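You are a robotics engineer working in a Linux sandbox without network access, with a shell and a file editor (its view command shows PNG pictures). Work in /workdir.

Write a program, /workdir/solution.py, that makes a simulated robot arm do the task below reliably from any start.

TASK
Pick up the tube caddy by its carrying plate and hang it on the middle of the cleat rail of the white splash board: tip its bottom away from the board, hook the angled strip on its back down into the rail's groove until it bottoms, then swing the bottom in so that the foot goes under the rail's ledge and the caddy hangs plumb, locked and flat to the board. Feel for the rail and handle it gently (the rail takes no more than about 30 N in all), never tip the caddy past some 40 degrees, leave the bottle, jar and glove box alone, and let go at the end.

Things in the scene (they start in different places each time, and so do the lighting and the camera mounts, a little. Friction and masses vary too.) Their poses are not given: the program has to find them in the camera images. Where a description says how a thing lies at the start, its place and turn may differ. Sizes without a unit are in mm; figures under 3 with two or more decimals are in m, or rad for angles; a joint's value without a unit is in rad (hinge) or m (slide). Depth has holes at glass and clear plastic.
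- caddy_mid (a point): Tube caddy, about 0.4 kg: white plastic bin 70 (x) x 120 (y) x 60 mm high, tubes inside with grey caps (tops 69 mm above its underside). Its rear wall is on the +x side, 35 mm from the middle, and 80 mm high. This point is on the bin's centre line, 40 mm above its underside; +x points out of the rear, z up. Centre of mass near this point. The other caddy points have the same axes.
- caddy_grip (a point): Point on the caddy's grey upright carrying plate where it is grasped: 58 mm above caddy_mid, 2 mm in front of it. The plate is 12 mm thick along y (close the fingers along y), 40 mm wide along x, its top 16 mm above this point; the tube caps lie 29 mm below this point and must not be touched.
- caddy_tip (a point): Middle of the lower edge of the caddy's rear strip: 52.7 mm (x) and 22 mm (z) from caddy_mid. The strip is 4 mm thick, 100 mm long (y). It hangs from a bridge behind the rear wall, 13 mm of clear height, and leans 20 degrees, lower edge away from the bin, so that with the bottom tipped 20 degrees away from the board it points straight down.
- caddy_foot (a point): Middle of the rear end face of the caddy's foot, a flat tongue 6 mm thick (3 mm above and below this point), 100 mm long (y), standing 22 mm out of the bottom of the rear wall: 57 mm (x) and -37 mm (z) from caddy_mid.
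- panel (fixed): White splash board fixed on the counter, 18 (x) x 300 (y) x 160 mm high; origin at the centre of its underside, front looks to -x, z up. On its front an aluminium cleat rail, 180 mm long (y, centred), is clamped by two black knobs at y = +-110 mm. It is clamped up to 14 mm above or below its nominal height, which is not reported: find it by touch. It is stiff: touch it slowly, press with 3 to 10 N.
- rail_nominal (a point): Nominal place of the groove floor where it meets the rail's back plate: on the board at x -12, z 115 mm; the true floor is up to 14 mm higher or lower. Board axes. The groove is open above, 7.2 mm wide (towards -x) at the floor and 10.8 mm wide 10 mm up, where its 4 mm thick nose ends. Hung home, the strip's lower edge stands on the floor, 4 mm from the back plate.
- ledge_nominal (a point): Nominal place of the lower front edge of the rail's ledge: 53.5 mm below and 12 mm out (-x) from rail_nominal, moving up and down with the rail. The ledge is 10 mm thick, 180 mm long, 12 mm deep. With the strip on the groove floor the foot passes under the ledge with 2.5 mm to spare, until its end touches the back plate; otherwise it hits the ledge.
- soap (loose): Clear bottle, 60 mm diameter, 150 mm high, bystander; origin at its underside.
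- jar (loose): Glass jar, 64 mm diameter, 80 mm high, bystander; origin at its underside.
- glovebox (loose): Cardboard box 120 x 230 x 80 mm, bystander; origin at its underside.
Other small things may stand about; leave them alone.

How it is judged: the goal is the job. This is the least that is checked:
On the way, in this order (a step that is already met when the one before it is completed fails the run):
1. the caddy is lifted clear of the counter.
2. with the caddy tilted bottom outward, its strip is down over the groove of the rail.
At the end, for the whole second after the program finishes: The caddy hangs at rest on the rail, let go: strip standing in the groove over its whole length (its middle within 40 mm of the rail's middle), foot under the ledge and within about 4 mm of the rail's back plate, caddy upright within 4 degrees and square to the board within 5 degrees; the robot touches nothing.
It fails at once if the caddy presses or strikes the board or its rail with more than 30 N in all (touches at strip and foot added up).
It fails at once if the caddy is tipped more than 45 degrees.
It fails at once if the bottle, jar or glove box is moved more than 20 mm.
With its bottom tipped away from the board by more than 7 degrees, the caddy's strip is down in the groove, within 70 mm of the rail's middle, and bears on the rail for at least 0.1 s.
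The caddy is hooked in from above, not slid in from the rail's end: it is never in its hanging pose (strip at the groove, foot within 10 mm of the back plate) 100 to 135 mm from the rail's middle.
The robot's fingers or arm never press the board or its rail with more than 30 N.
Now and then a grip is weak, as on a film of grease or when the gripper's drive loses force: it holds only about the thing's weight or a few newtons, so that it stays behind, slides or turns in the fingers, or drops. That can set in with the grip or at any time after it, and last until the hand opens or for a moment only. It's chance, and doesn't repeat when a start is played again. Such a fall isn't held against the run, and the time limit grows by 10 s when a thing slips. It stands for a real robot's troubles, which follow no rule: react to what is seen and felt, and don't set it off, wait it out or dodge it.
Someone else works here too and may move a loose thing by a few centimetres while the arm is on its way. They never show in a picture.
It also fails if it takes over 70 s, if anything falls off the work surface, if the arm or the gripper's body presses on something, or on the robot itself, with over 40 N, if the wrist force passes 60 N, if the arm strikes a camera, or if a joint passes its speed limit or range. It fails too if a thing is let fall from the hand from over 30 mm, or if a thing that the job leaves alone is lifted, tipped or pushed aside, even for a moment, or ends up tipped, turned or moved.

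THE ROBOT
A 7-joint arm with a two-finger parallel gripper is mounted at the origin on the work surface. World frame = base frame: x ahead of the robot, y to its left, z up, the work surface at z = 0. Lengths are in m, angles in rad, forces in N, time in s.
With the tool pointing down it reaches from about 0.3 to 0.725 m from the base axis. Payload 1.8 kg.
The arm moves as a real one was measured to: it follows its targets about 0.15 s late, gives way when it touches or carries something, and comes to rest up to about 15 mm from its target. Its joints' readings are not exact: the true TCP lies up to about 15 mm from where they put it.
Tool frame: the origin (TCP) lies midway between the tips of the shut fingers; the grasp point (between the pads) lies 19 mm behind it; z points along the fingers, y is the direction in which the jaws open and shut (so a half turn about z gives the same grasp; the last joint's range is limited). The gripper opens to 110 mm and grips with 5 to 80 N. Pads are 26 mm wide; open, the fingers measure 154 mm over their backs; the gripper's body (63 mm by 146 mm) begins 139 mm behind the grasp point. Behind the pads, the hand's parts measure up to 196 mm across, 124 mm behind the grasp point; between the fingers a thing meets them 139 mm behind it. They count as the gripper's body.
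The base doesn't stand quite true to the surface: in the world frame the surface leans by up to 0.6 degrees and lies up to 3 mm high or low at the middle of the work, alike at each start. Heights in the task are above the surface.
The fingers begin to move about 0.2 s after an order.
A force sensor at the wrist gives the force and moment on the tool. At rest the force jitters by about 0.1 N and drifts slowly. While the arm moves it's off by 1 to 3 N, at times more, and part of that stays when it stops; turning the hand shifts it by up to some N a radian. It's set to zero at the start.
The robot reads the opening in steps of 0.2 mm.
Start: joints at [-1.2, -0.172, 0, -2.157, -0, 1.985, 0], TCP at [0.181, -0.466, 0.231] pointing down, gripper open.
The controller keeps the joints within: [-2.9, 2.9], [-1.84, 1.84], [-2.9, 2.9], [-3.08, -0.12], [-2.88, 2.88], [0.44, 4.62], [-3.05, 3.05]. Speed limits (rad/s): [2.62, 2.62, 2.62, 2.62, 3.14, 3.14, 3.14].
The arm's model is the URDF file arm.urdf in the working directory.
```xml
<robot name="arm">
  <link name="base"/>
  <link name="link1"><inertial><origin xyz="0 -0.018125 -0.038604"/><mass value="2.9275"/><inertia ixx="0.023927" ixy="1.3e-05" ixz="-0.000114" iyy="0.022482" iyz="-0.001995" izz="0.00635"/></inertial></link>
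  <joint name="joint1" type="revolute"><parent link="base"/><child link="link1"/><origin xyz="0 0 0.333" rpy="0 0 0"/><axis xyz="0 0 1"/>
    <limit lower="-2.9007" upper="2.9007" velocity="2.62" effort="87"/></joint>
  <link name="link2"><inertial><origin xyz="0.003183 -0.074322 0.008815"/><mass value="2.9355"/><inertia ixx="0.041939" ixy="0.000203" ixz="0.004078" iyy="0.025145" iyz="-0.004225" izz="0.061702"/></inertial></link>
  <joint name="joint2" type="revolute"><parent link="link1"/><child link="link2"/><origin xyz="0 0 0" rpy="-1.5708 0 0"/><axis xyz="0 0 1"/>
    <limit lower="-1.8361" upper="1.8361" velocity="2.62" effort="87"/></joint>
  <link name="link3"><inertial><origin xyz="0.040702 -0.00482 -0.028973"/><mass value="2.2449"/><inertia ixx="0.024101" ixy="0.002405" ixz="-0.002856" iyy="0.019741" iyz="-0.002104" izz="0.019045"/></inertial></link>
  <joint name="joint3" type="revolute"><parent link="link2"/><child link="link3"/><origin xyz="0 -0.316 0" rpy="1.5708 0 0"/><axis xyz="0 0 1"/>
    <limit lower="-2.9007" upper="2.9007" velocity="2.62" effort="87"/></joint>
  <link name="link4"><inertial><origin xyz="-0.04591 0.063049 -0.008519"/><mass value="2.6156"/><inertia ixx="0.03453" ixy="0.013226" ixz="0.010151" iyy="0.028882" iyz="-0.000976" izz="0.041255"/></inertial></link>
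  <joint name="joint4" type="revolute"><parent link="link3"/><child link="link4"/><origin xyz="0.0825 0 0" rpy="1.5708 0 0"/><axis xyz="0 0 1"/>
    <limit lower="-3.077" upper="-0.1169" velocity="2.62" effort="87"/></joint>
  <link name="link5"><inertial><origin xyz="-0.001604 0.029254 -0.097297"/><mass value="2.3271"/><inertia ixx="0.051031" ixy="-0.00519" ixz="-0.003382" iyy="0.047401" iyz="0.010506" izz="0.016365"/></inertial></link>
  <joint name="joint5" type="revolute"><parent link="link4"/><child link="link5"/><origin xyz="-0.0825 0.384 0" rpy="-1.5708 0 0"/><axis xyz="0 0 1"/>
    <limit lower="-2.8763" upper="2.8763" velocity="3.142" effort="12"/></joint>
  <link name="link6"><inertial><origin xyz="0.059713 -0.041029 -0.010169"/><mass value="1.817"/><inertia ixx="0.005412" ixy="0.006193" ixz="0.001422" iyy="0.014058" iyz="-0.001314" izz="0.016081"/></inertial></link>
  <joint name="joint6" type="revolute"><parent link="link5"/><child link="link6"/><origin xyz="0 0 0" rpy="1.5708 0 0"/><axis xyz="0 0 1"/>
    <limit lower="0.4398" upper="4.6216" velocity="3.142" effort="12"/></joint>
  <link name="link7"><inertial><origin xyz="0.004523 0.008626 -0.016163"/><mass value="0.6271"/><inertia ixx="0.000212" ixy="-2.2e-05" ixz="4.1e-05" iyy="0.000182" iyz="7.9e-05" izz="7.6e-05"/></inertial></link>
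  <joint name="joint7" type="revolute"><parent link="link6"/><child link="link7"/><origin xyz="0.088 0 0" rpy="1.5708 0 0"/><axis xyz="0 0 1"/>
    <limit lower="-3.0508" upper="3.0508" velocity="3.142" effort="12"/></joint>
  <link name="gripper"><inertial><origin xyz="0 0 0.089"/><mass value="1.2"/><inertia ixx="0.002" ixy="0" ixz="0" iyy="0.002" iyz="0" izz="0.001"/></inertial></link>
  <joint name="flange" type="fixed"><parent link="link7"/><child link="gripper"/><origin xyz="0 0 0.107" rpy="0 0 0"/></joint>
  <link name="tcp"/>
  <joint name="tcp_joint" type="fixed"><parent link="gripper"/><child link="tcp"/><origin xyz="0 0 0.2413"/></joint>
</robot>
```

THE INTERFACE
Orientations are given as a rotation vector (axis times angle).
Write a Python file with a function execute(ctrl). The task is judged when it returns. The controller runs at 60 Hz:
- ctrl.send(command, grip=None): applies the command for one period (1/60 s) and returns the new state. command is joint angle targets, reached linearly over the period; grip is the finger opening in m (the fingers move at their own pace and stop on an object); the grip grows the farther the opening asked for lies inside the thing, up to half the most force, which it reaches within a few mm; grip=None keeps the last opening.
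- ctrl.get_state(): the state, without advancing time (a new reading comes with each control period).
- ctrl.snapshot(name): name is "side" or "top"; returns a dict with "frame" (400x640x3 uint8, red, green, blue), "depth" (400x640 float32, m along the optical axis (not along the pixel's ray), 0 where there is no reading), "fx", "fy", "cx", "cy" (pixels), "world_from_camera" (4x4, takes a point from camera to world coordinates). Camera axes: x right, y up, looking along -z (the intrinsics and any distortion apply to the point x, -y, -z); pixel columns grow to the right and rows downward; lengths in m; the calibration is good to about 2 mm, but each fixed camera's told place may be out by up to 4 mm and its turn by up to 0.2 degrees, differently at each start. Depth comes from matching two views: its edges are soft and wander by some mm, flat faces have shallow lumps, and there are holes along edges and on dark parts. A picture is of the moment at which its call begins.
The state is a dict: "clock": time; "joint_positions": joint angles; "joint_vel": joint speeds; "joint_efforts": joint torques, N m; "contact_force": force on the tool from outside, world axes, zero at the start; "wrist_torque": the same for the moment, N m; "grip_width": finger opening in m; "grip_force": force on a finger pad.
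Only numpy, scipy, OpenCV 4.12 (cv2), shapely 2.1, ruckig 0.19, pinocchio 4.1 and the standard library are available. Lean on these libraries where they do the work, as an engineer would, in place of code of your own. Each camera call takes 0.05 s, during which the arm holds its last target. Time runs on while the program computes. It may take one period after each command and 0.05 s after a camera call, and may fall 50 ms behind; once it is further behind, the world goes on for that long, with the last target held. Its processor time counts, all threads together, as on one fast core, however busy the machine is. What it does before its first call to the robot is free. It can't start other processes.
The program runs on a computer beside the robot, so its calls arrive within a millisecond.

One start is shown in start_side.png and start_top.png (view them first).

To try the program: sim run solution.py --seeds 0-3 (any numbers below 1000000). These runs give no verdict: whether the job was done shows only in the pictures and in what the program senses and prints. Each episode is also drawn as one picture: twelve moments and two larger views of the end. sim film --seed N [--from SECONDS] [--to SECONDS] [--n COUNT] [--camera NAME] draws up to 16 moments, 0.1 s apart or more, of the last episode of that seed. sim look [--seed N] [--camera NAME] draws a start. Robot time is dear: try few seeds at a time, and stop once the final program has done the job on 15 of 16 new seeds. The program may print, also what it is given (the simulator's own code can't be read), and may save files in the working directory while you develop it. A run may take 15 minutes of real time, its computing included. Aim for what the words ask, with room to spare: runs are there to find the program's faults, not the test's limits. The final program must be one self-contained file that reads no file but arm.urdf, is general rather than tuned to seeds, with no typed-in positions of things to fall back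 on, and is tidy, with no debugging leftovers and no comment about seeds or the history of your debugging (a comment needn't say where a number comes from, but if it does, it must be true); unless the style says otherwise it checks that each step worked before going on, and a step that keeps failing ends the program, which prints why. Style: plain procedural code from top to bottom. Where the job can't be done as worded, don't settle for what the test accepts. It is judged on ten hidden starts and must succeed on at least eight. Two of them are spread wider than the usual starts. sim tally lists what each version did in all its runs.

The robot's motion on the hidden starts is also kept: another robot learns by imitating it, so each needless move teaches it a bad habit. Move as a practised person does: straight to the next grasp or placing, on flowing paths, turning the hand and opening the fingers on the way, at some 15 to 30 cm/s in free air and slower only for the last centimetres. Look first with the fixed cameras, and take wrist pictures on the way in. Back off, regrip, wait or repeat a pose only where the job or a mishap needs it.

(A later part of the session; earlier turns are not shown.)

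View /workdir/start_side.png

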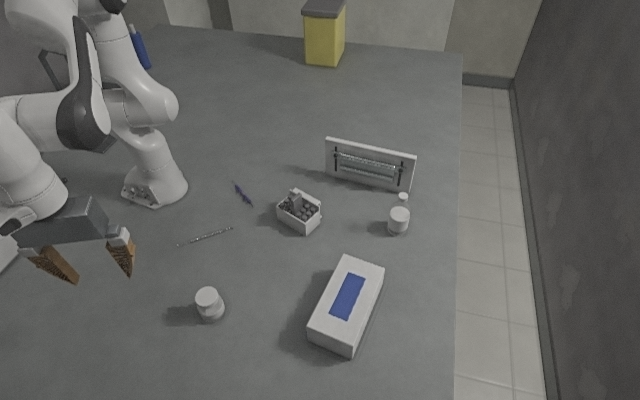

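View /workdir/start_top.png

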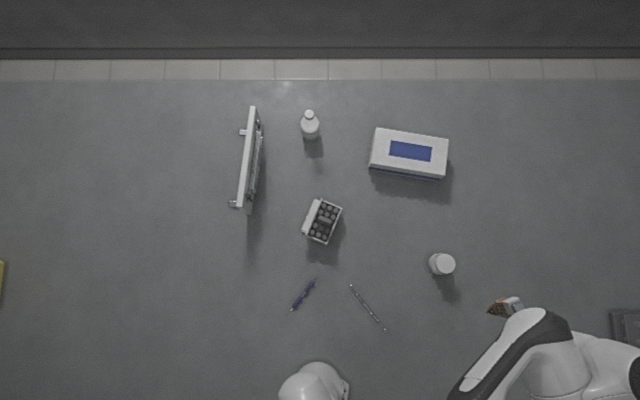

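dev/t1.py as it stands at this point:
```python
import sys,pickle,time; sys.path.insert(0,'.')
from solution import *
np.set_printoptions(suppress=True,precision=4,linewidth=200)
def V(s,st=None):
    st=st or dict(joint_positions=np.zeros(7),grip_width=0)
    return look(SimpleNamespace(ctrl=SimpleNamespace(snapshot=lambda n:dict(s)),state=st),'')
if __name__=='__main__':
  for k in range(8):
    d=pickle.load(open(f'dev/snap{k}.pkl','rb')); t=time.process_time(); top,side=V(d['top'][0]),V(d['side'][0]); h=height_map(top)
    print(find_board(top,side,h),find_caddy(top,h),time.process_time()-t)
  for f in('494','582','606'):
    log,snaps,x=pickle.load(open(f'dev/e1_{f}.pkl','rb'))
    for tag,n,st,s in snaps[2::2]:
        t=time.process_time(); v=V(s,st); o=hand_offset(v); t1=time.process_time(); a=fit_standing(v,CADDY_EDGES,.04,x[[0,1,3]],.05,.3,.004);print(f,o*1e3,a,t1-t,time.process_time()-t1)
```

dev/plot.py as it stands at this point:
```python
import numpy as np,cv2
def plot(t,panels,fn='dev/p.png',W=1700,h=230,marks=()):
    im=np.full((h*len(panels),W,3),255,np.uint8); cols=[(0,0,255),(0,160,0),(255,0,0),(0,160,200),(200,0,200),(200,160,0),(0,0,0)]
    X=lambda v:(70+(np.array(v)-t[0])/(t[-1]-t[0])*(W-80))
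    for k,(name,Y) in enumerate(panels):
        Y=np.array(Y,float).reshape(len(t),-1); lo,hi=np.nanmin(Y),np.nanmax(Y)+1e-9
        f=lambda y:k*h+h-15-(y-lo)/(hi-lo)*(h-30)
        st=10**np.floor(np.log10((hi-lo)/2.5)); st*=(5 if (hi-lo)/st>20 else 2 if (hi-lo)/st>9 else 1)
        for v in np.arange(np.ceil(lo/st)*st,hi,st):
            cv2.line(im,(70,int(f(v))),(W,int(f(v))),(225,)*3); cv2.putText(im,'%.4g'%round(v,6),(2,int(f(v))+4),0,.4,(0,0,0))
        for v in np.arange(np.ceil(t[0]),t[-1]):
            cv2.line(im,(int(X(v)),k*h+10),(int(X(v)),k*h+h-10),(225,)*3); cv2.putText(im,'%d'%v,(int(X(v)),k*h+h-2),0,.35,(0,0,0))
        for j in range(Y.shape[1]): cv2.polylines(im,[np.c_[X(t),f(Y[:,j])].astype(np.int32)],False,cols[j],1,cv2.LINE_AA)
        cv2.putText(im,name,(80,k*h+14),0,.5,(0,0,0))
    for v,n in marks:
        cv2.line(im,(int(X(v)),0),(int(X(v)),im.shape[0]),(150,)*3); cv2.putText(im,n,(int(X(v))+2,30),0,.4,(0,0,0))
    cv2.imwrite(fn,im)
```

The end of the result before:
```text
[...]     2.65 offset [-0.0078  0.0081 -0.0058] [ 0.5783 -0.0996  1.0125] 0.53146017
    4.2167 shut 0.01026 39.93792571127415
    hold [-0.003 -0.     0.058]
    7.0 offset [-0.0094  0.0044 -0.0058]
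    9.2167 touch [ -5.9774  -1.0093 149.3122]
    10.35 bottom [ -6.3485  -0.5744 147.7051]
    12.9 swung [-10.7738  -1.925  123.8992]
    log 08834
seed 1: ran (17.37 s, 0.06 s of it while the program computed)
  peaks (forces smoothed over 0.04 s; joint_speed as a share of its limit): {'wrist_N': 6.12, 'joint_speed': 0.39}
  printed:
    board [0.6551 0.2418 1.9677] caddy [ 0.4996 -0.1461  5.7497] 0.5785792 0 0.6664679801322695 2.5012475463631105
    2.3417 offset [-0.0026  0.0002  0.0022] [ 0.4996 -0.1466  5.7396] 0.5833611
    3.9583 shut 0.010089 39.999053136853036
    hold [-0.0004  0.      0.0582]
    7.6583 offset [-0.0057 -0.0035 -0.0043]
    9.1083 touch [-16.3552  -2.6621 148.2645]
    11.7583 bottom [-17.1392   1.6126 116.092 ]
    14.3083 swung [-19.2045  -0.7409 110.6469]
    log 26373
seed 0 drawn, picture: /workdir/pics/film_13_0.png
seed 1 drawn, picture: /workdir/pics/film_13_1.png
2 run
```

```bash
cd /workdir; cat > dev/a3.py <<'E'
import sys; sys.path.insert(0,'dev')
from t1 import *; from plot import plot
import glob
def load(k):
    log,snaps=pickle.load(open(f'dev/logs/{k}.pkl','rb'))
    top,side=V(snaps[0][2]),V(snaps[1][2]); board=find_board(top,side,height_map(top))
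    return log,snaps,board
if __name__=='__main__':
  k=sys.argv[1]; log,snaps,board=load(k); B=turn(UP,board[2])
  t0,t1=(float(sys.argv[2]),float(sys.argv[3])) if len(sys.argv)>2 else (0,99)
  log=[l for l in log if t0<l[1]['clock']<t1]
  t=np.array([l[1]['clock'] for l in log]); A=lambda k:np.array([l[1][k] for l in log])
  H=[hand_pose(q) for q in A('joint_positions')]; R=np.array([h[0] for h in H]); p=np.array([h[1] for h in H]); pr=np.array([l[3] for l in log])
  tare=np.array([l[4] for l in log]); F=(A('contact_force')-tare[:,:3])@B; T=(A('wrist_torque')-tare[:,3:])@B
  sg=np.sign(R[-1][:,0]@B[:,0]); C=R@np.diag([sg,-sg,-1]); off=np.array([l[5] for l in log])
  tip=((p+off+C@(TIP-GRIP))-np.r_[board[:2],0])@B*1e3
  from scipy.spatial.transform import Rotation as Ro
  ang=Ro.from_matrix(B.T@C).as_euler('yxz',degrees=True)
  angr=Ro.from_matrix(B.T@np.array([l[2] for l in log])@np.diag([sg,-sg,-1])).as_euler('yxz',degrees=True)
  from scipy.ndimage import uniform_filter1d as uf
  arm_=(C@(TIP-GRIP)+R@(np.array([0,0,.2413])+PADS))@B
  plot(t,[('err',np.clip((p-np.roll(pr,4,0))@B*1e3,-10,10)),('tip x,y,z-130',np.clip(tip-[0,0,130],-40,30)),('tilt/5,roll,yaw',np.clip(np.c_[ang/[5,1,1],angr/[5,1,1]],-5,5)),('F',F),('T',uf(T,5,0)),('T tip (flange ref)',uf(T-np.cross(arm_,F),7,0)),('w,gf/4, speed',np.c_[np.clip(A('grip_width')*1e3,0,20),A('grip_force')/4,np.linalg.norm(np.gradient(p,t,axis=0),axis=1)*50])],marks=[(s[1]['clock'],s[0]) for s in snaps if t0<s[1]['clock']<t1])
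  ims=[]
  for n,st,s in snaps[2:]:
    v=V(s,st); c=np.clip(project(v,v['hand'][1]-[0,0,.03]).astype(int),50,(590,350)); r=50
    im=cv2.resize(s['frame'][c[1]-r:c[1]+r,c[0]-r:c[0]+r],None,fx=4.4,fy=4.4,interpolation=2); im=np.clip(im*(250/np.percentile(im,99.5)),0,255).astype(np.uint8); cv2.putText(im,'%.1f'%st['clock'],(5,20),0,.6,(255,255,0)); ims.append(im)
  ims+=[ims[0]*0]*(-len(ims)%4)
  cv2.imwrite('dev/a.png',np.vstack([np.hstack(ims[i:i+4]) for i in range(0,len(ims),4)])[:,:,::-1])
E
python3 dev/a3.py 26373; cp dev/p.png dev/p2.png; cp dev/a.png dev/a2.png;  python3 dev/a3.py 08834
```

View /workdir/dev/p.png

View /workdir/dev/a.png

View /workdir/dev/p2.png

View /workdir/dev/a2.png

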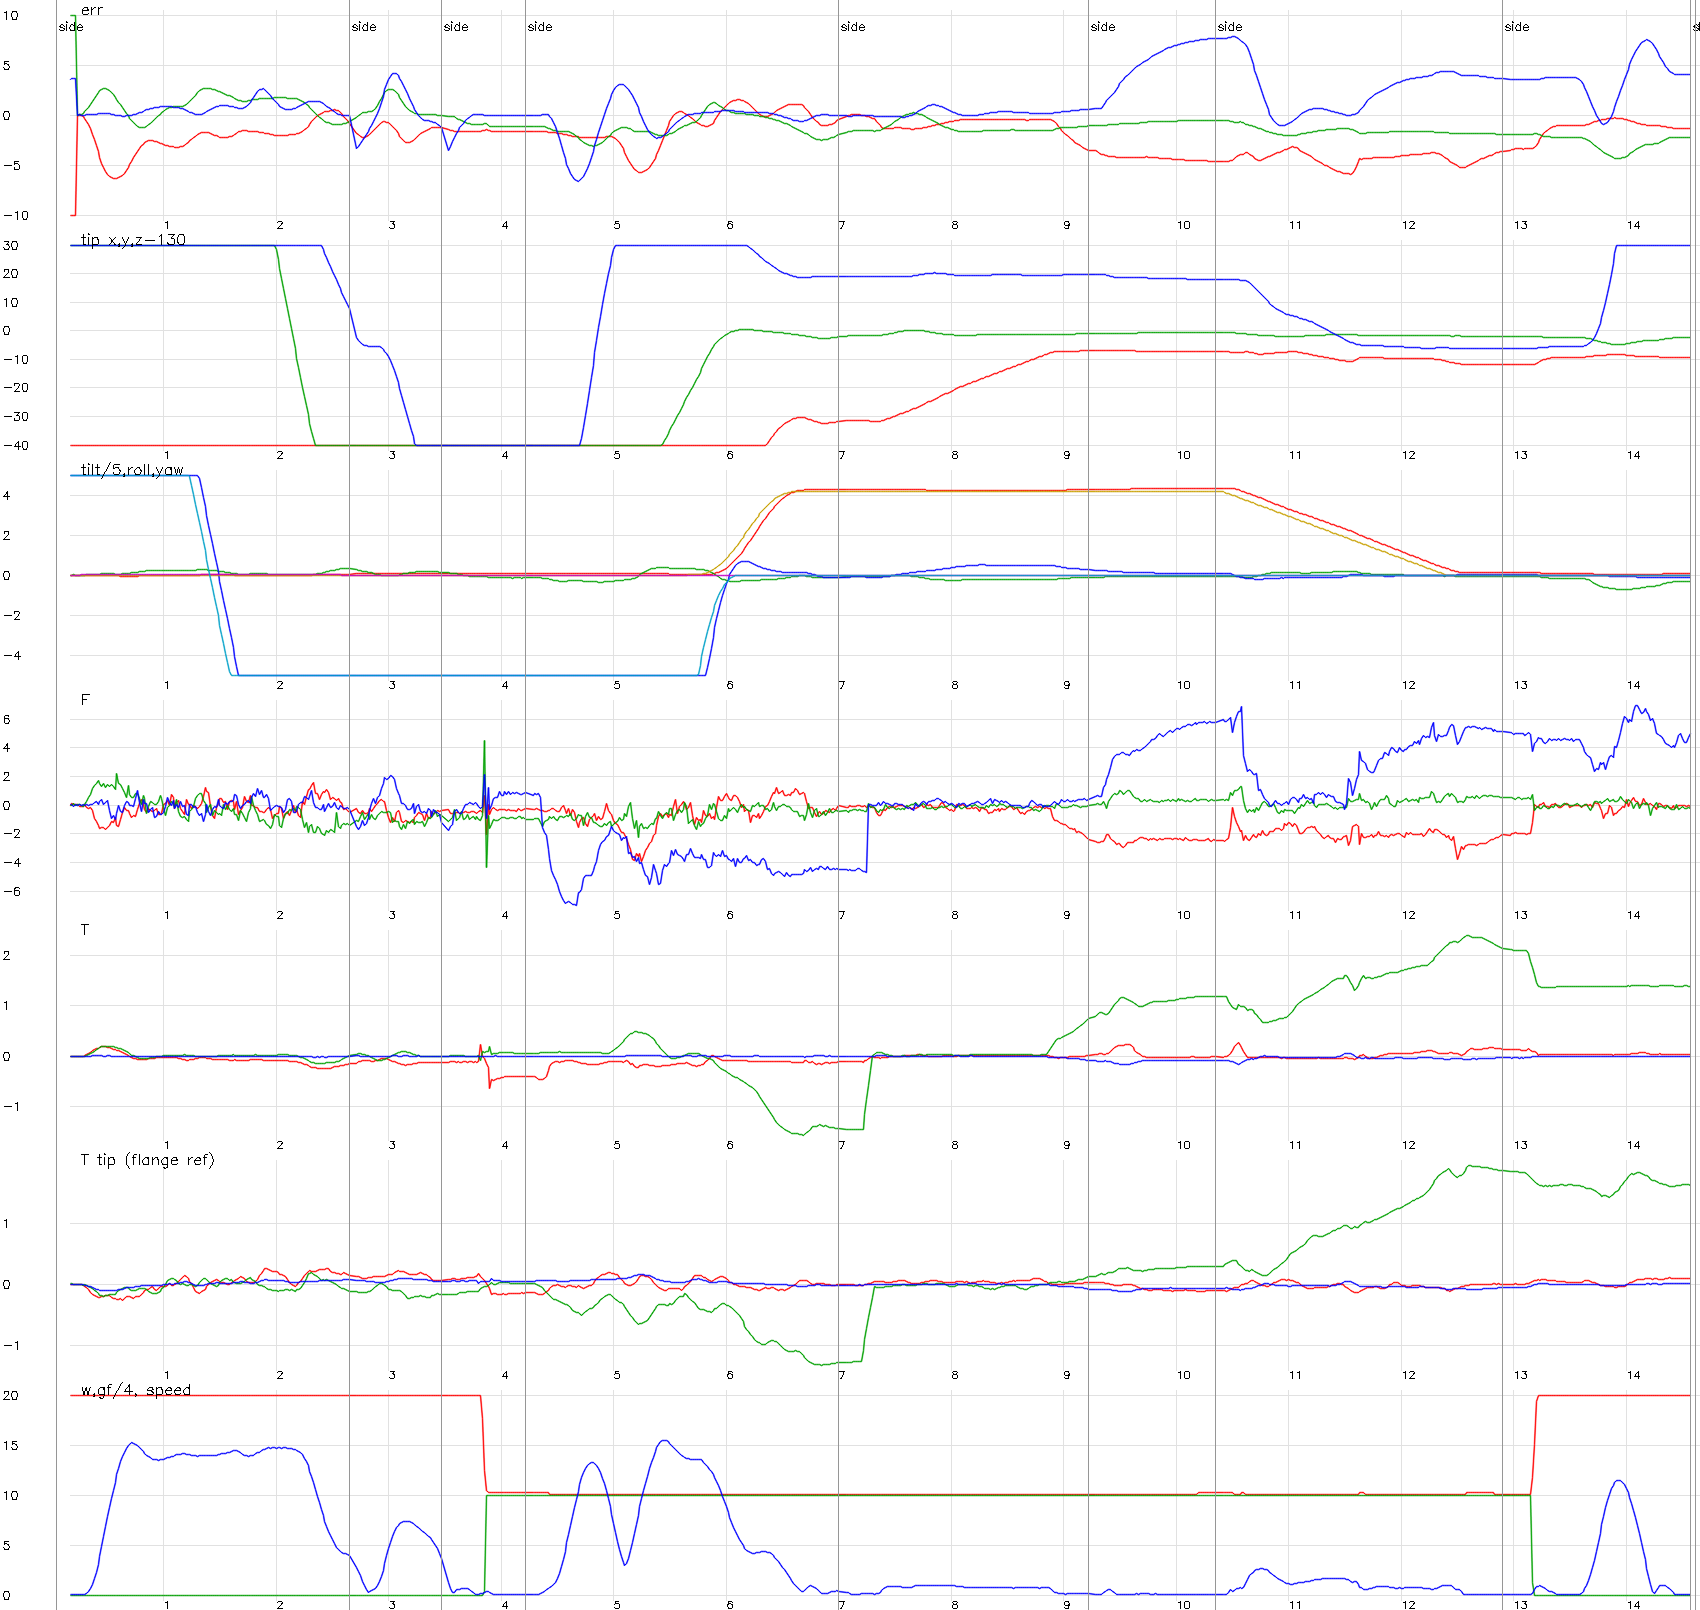

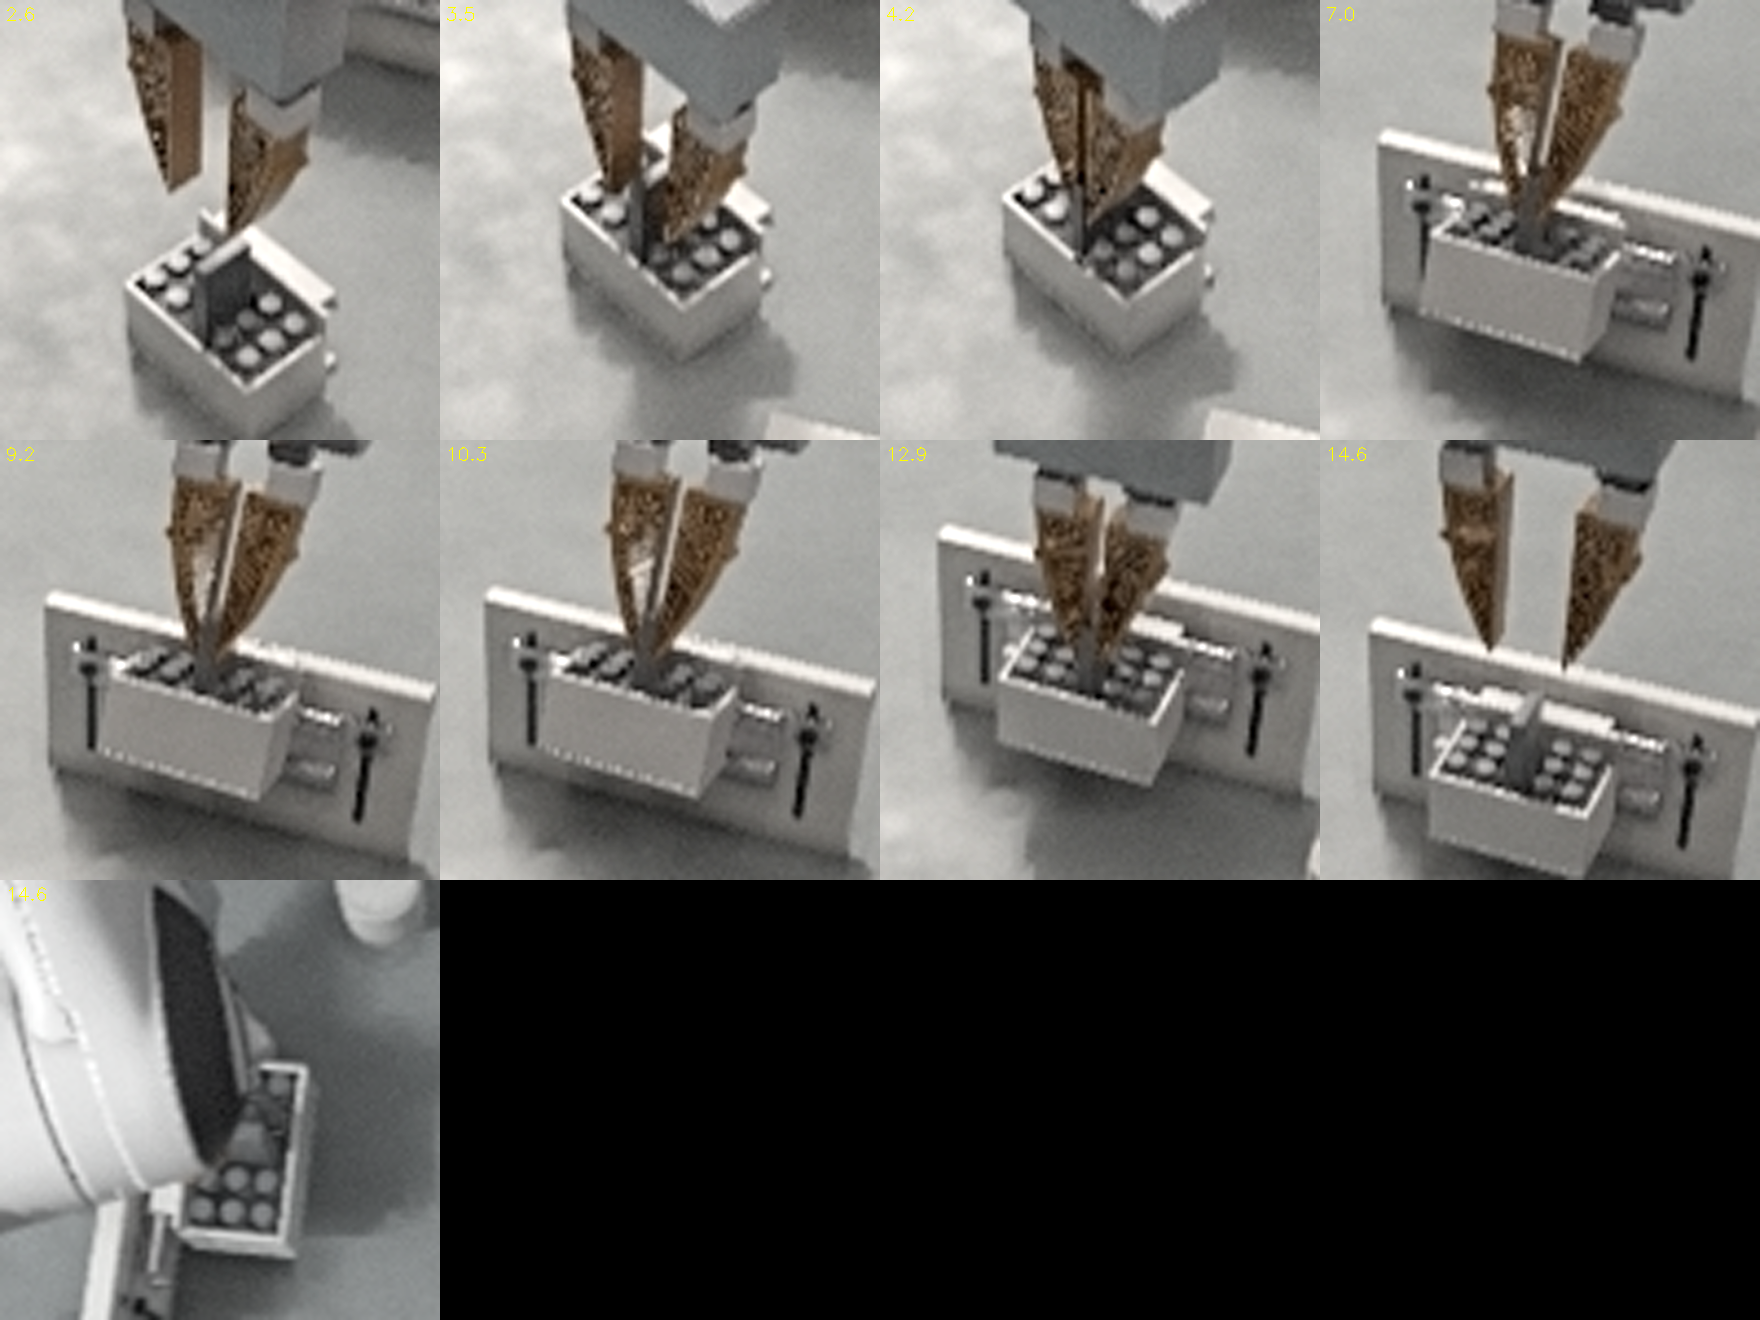

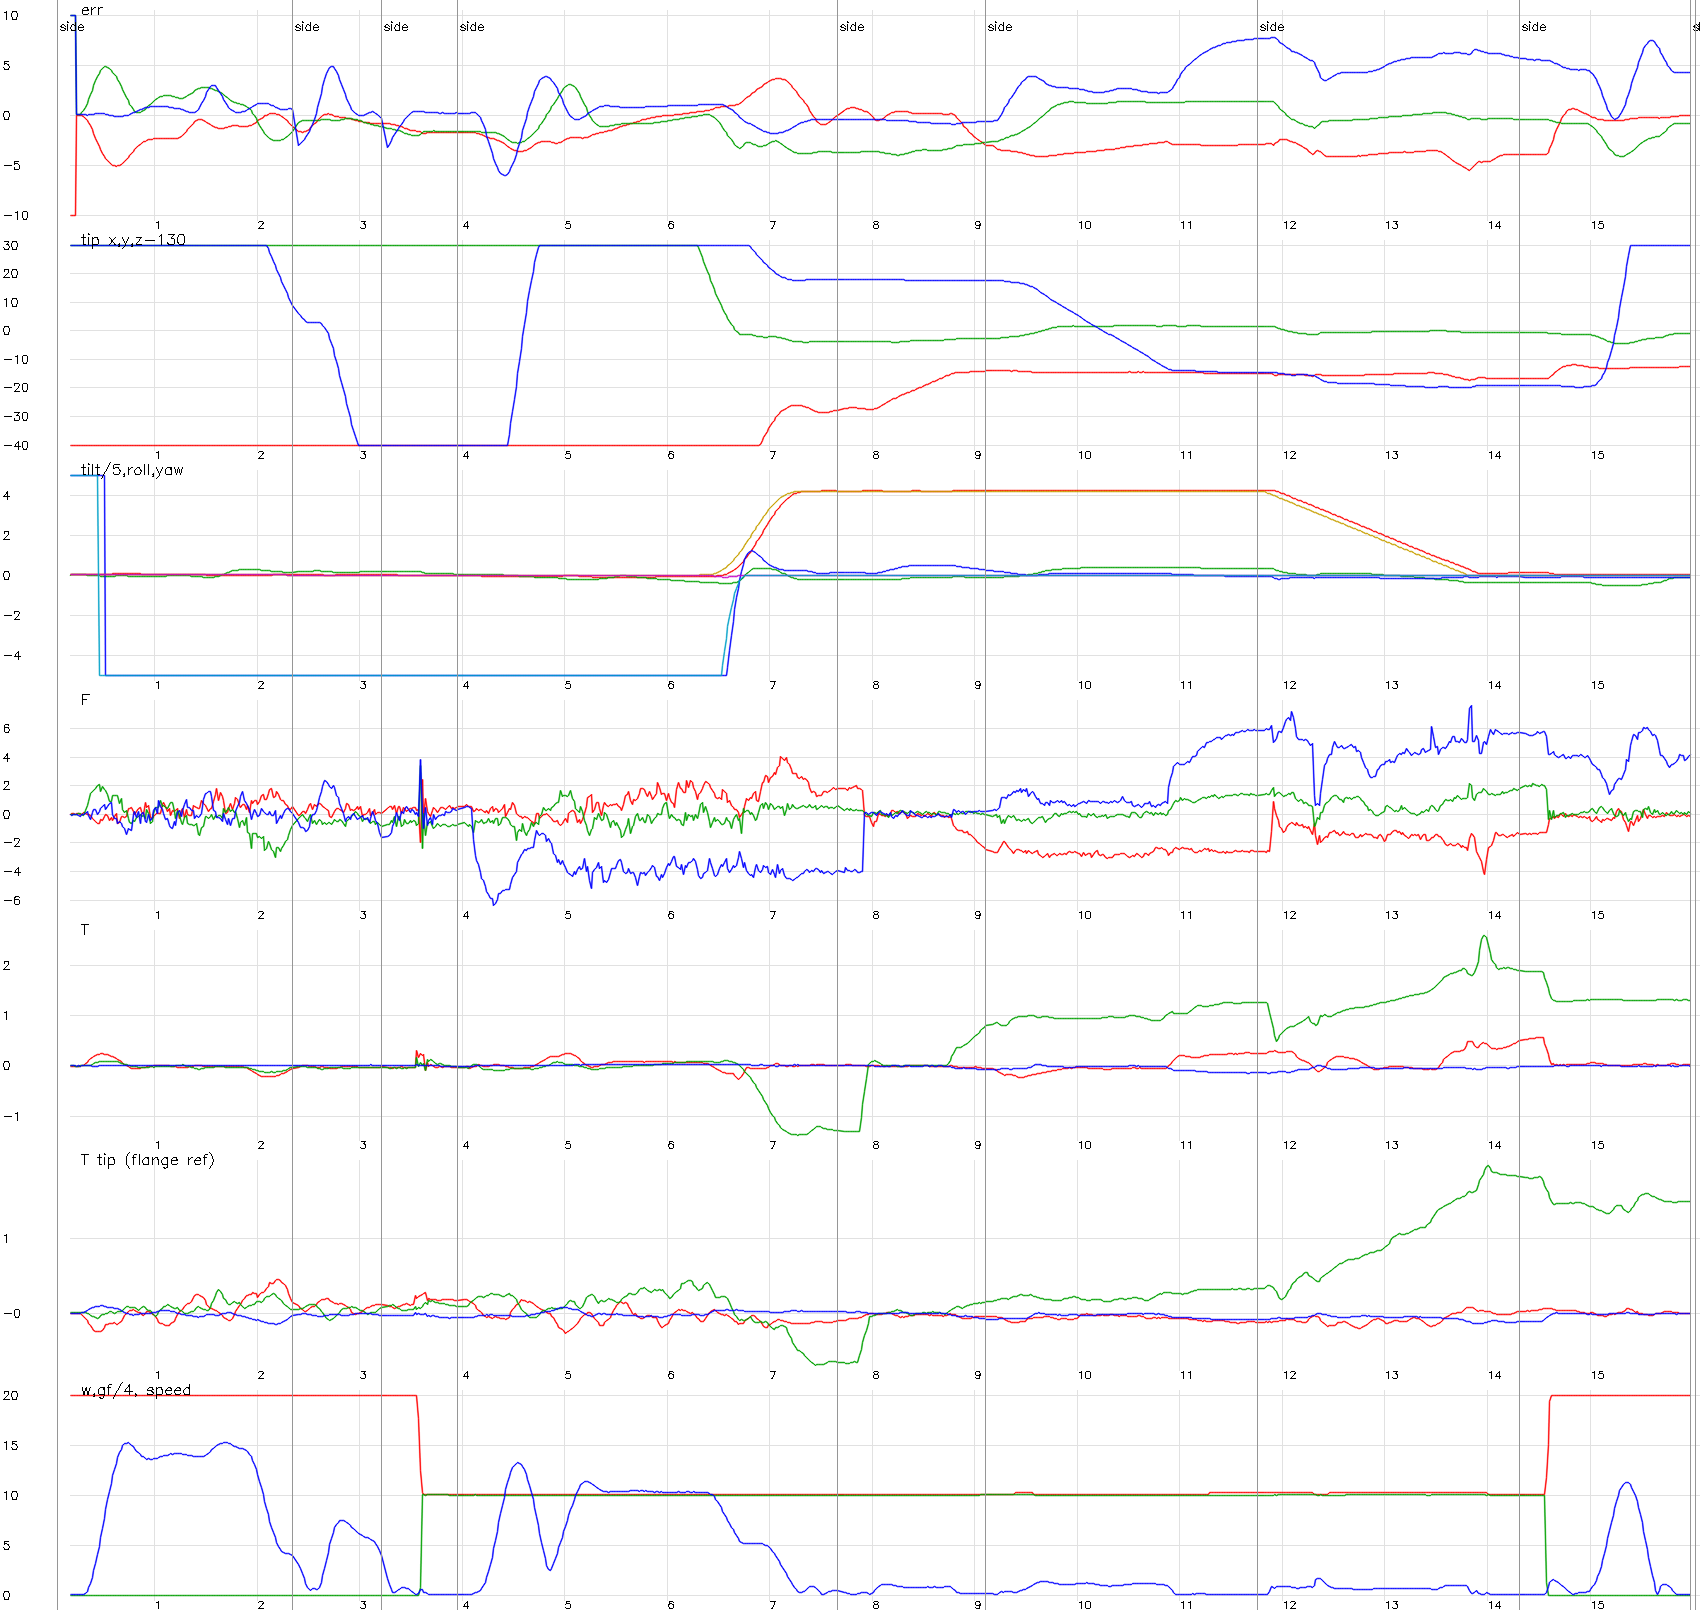

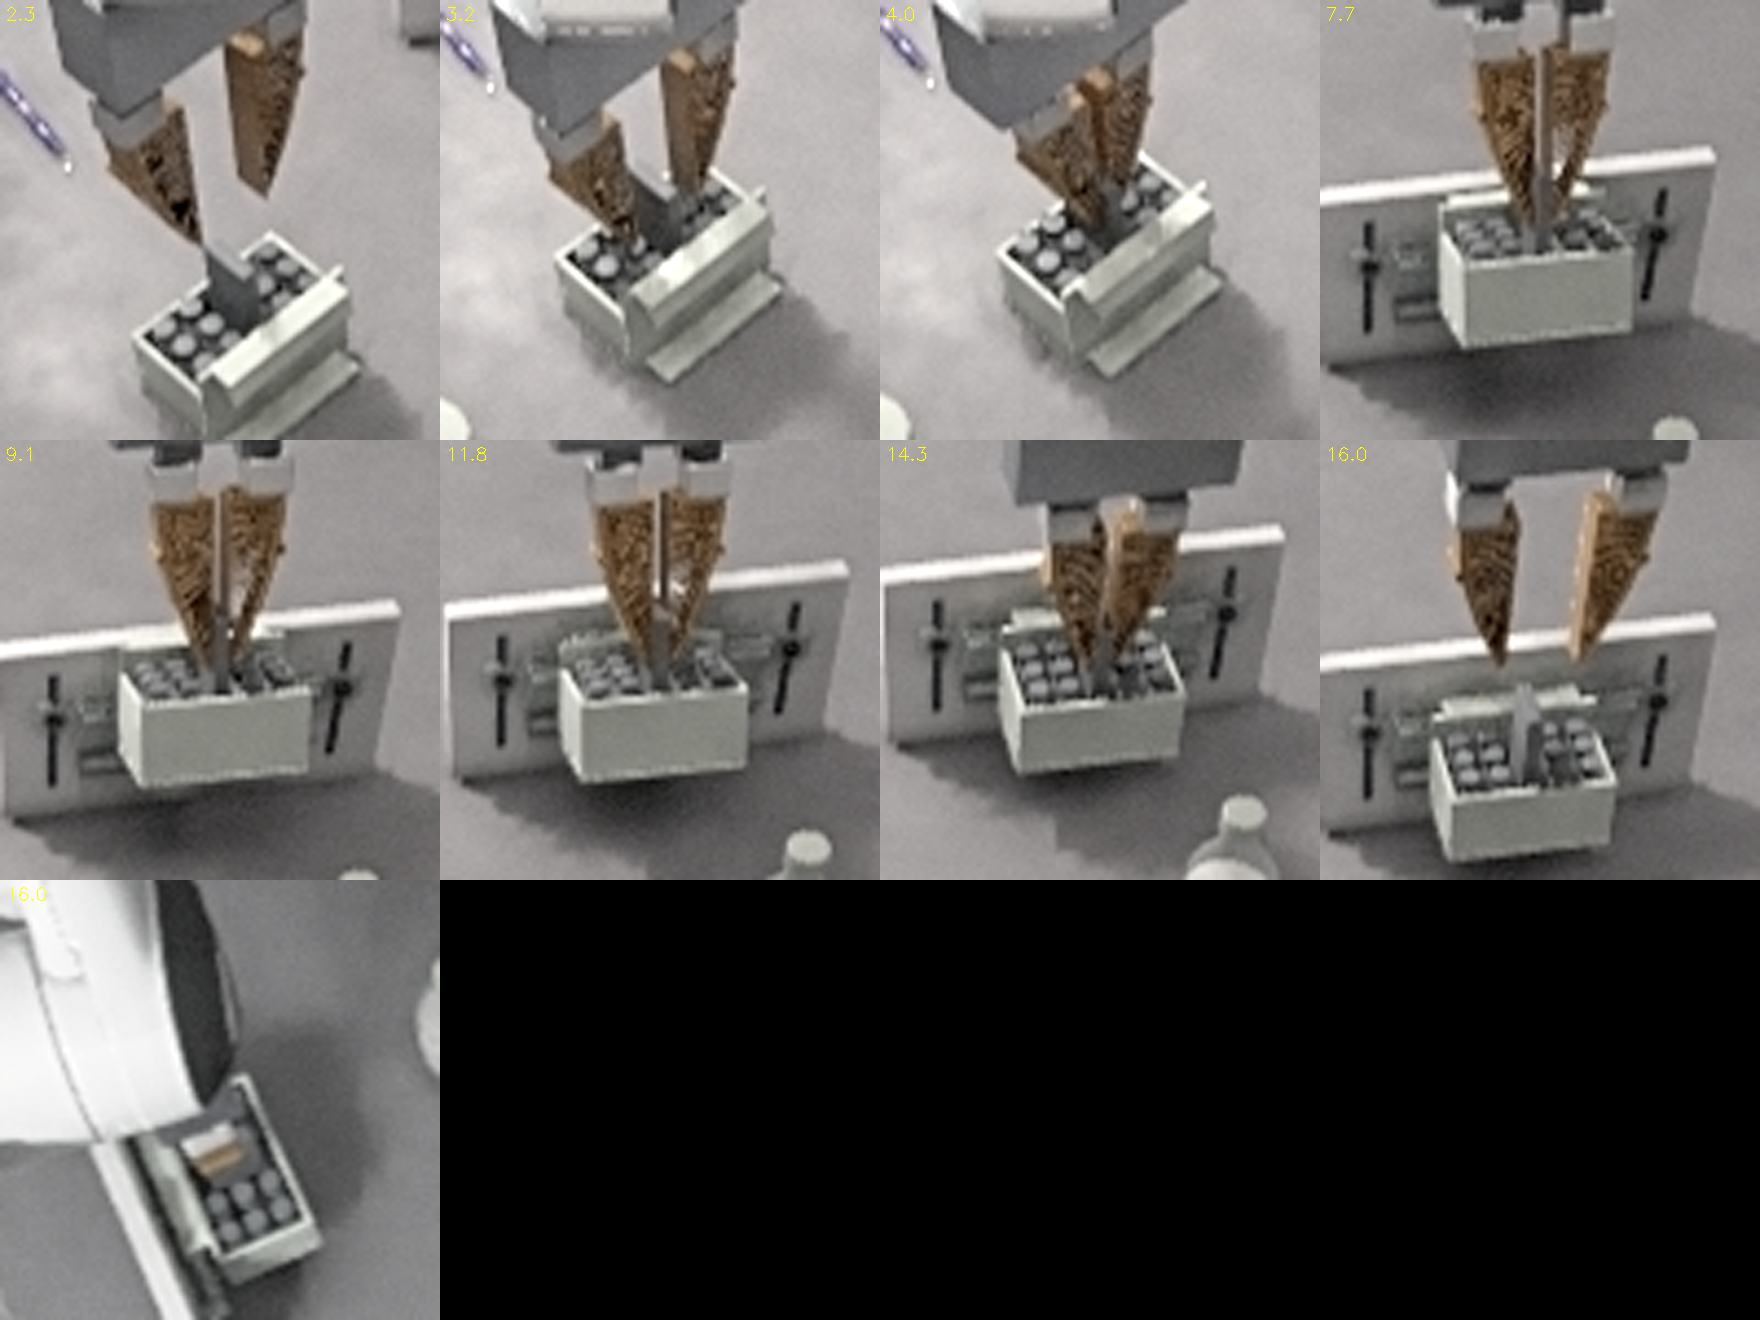

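```bash
cd /workdir; cat > dev/t2.py <<'E'
import sys; sys.path.insert(0,'dev')
from t1 import *; from plot import plot
xs=np.arange(-45,70,.25); prof=[];prof2=[]; pl=[]; zs=np.arange(-70,45,.25); ims=[]
for k in range(8):
    d=pickle.load(open(f'dev/snap{k}.pkl','rb')); top,side=V(d['top'][0]),V(d['side'][0]); h=height_map(top)
    b=find_board(top,side,h); c=find_caddy(top,h); cs=fit_standing(side,CADDY_EDGES,.04,c,.018,.02)[0]
    def S(n,v,P): return cv2.remap(np.mean([x['frame'] for x in d[n]],(0,3)).astype(np.float32),project(v,P).astype(np.float32),None,cv2.INTER_CUBIC)
    for n,v,c_,L in(('top',top,c,prof),('side',side,cs,prof2)):
        X,Y=np.meshgrid(xs,np.arange(-40,40,2.)); P=np.stack([X,Y,X*0+80],-1)*MM@turn(UP,c_[2]).T+[*c_[:2],0]
        g=S(n,v,P).mean(0); L.append(g/g[(xs>36)&(xs<48)].mean())
    z=np.arange(95,135,.5); best=[]
    Y,Z=np.meshgrid([-116,-104,104,116],z); g=S('side',side,np.stack([Y*0-22,Y,Z],-1)*MM@turn(UP,b[2]).T+[*b[:2],0]).mean(1); zk=z[cv2.GaussianBlur(g,(0,0),4).argmin()]
    Z,Y=np.meshgrid(zs+zk,np.arange(-80,80,2.)); g=S('side',side,np.stack([Y*0-12,Y,Z],-1)*MM@turn(UP,b[2]).T+[*b[:2],0]).mean(0); pl.append(np.clip(g/np.median(g),0,1.6)); print(k,zk)
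plot(xs,[('top',np.array(prof).T[:,:7]),('side',np.array(prof2).T[:,:7])],'dev/p.png',W=2600,h=350); im=cv2.imread('dev/p.png')[:,1500:]
plot(zs,[('rail',np.array(pl).T[:,:7])],'dev/p2.png',W=2600,h=400); cv2.imwrite('dev/p.png',np.vstack([im,cv2.imread('dev/p2.png')[:,1500:]]))
E
python3 dev/t2.py
```

View /workdir/dev/p.png

```text
0 107.0
1 101.5
2 114.0
3 120.0
4 114.0
5 126.5
6 106.5
7 100.0
```

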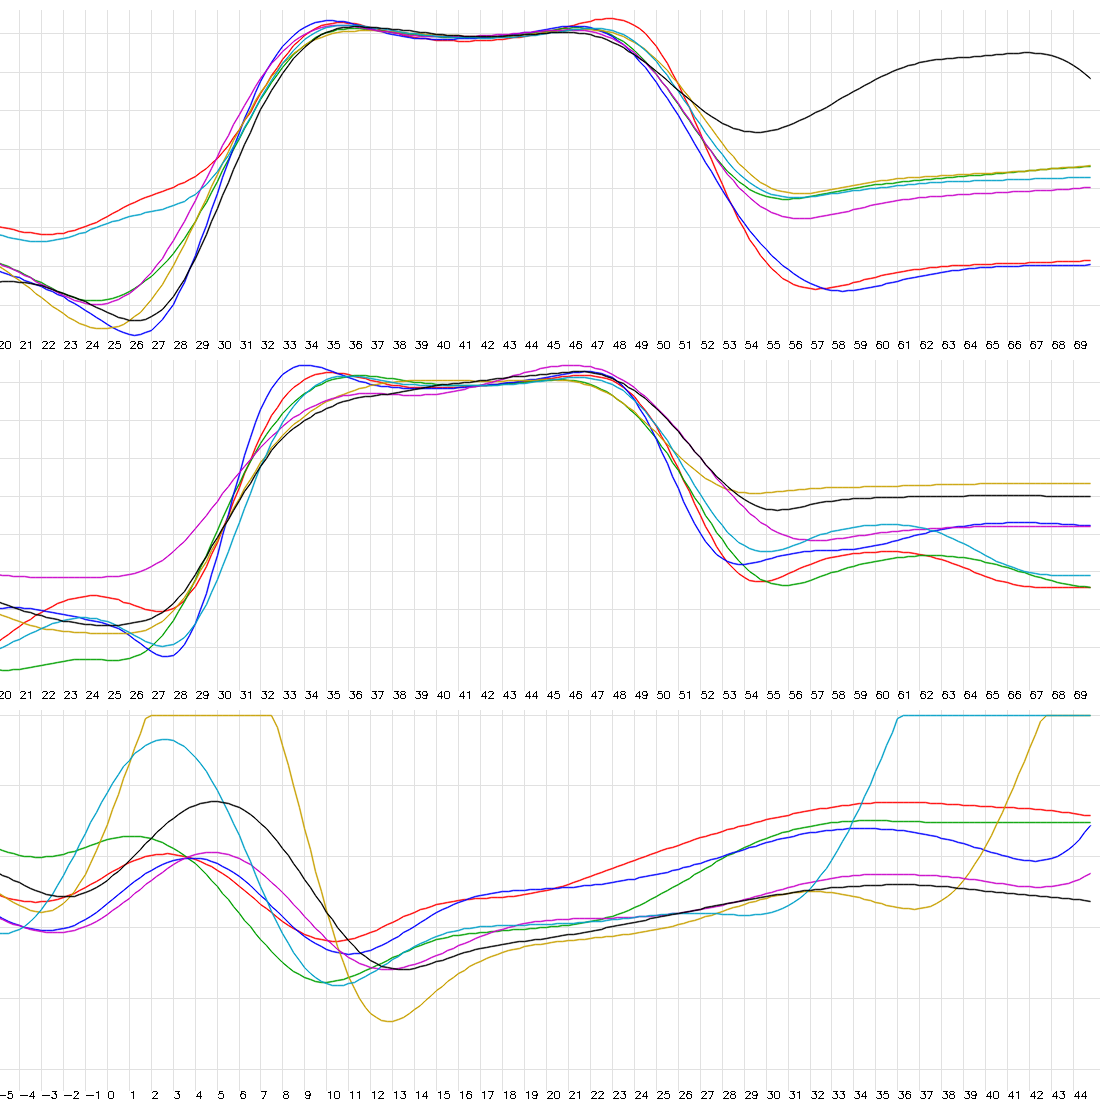

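```bash
cd /workdir; cat > dev/t3.py <<'E'
import sys; sys.path.insert(0,'dev')
from a3 import *
FRONT=np.concatenate([CADDY_EDGES+[1*MM,0,0],edge((-35,-56,-40),(-35,56,-40),(0,0,-3),20,1)])
def fit_pitched(view,R,mid,pivot,pitches):
    shifts=grid(np.arange(-5,5.1,1),np.arange(-9,9.1,1)); out=[]
    for a in pitches:
        px=project(view,mid+(pivot+(FRONT.reshape(-1,3)-pivot)@turn([0,1,0],a).T)@R.T)
        sc=np.tanh(contrast(view['grey'],px+shifts[:,None])/.35).mean(1); s2=shifts[sc.argmax()]+grid(*[np.linspace(-.6,.6,5)]*2)
        sc=np.tanh(contrast(view['grey'],px+s2[:,None])/.35).mean(1); out.append((sc.max(),np.degrees(a),*s2[sc.argmax()]))
    return np.array(out)
for k in('08834','26373'):
    log,snaps,board=load(k); B=turn(UP,board[2])
    for n,st,s in snaps[5:9]:
        v=V(s,st); R,p=v['hand']; sg=np.sign(R[:,0]@B[:,0]); C=R@np.diag([sg,-sg,-1]); t=time.process_time()
        o=fit_pitched(v,C,p+log[-1][5]-C@GRIP,GRIP,np.radians(np.arange(-26,13,2))); print(k,st['clock'],o[o[:,0].argmax()],time.process_time()-t,hand_offset(v)); print(np.round(o[:,0]*100))
E
OMP_NUM_THREADS=1 python3 dev/t3.py
```

```text
08834 7.0 [ 0.412  0.    -1.     1.   ] 0.015656899999999974 [-0.0094  0.0044 -0.0058]
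[15. 16. 19. 20. 21. 20. 23. 25. 29. 31. 35. 39. 41. 41. 40. 39. 36. 33. 30. 26.]
08834 9.2167 [ 0.3425  0.     -1.      1.    ] 0.01673470199999999 [-0.0093  0.004  -0.0061]
[19. 19. 19. 19. 20. 20. 21. 22. 24. 28. 30. 32. 33. 34. 34. 33. 32. 30. 27. 23.]
08834 10.35 [ 0.3628 -2.     -1.3     1.3   ] 0.021225441999999983 [-0.0088  0.0046 -0.0057]
[21. 21. 21. 21. 23. 24. 25. 26. 28. 32. 34. 35. 36. 36. 36. 34. 32. 29. 26. 22.]
08834 12.9 [ 0.5058  0.     -1.      0.7   ] 0.016187975999999993 [-0.0089  0.0021 -0.0081]
[21. 26. 29. 32. 35. 36. 38. 38. 38. 39. 42. 46. 49. 51. 49. 48. 43. 38. 34. 29.]
26373 7.6583 [ 0.4112 -2.     -2.7     1.3   ] 0.01661679199999999 [-0.0057 -0.0035 -0.0043]
[21. 21. 21. 22. 23. 24. 25. 28. 30. 34. 38. 41. 41. 41. 39. 37. 35. 32. 29. 26.]
26373 9.1083 [ 0.3532 -2.     -2.3     1.3   ] 0.016528576000000017 [-0.0057 -0.0028 -0.0064]
[28. 28. 28. 28. 28. 28. 28. 28. 29. 32. 34. 35. 35. 35. 34. 32. 30. 27. 25. 21.]
26373 11.7583 [ 0.3833 -2.     -2.3     1.    ] 0.01665407299999999 [-0.0043 -0.0033 -0.0099]
[23. 24. 24. 25. 25. 26. 27. 28. 32. 35. 37. 38. 38. 38. 36. 34. 32. 30. 27. 26.]
26373 14.3083 [ 0.495  0.    -2.3    0.7  ] 0.017131185999999965 [-0.0066 -0.0016 -0.0079]
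[24. 27. 29. 33. 35. 36. 37. 38. 38. 40. 43. 47. 48. 50. 48. 45. 42. 38. 35. 31.]
```

```bash
cd /workdir; cat > dev/t4.py <<'E'
import sys; sys.path.insert(0,'dev')
from a3 import *
from scipy.ndimage import uniform_filter1d as uf
P=[]
for k,t0,t1 in(('08834',7.3,13.1),('26373',8,14.5)):
    log,snaps,board=load(k); B=turn(UP,board[2]); log=[l for l in log if t0<l[1]['clock']<t0+7]
    A=lambda k:np.array([l[1][k] for l in log]); t=A('clock'); R=np.array([hand_pose(q)[0] for q in A('joint_positions')]); tare=log[0][4]
    F=uf(A('contact_force')-tare[:3],5,0); T=uf(A('wrist_torque')-tare[3:],5,0); sg=np.sign(R[-1][:,0]@B[:,0]); C=R@np.diag([sg,-sg,-1])
    g=np.cross(R[:,:,2]-R[0,:,2],-UP)
    for L,G in((.31,3.8),(.331,4.0)):
        r=C@(TIP-GRIP)+L*R[:,:,2]; M=(T-np.cross(r,F)-G*g)@B
        P.append((f'{k} {L} {G}',np.c_[M,F@B/20][:380]))
plot(np.arange(380)/60,P,h=330)
E
python3 dev/t4.py
```

View /workdir/dev/p.png

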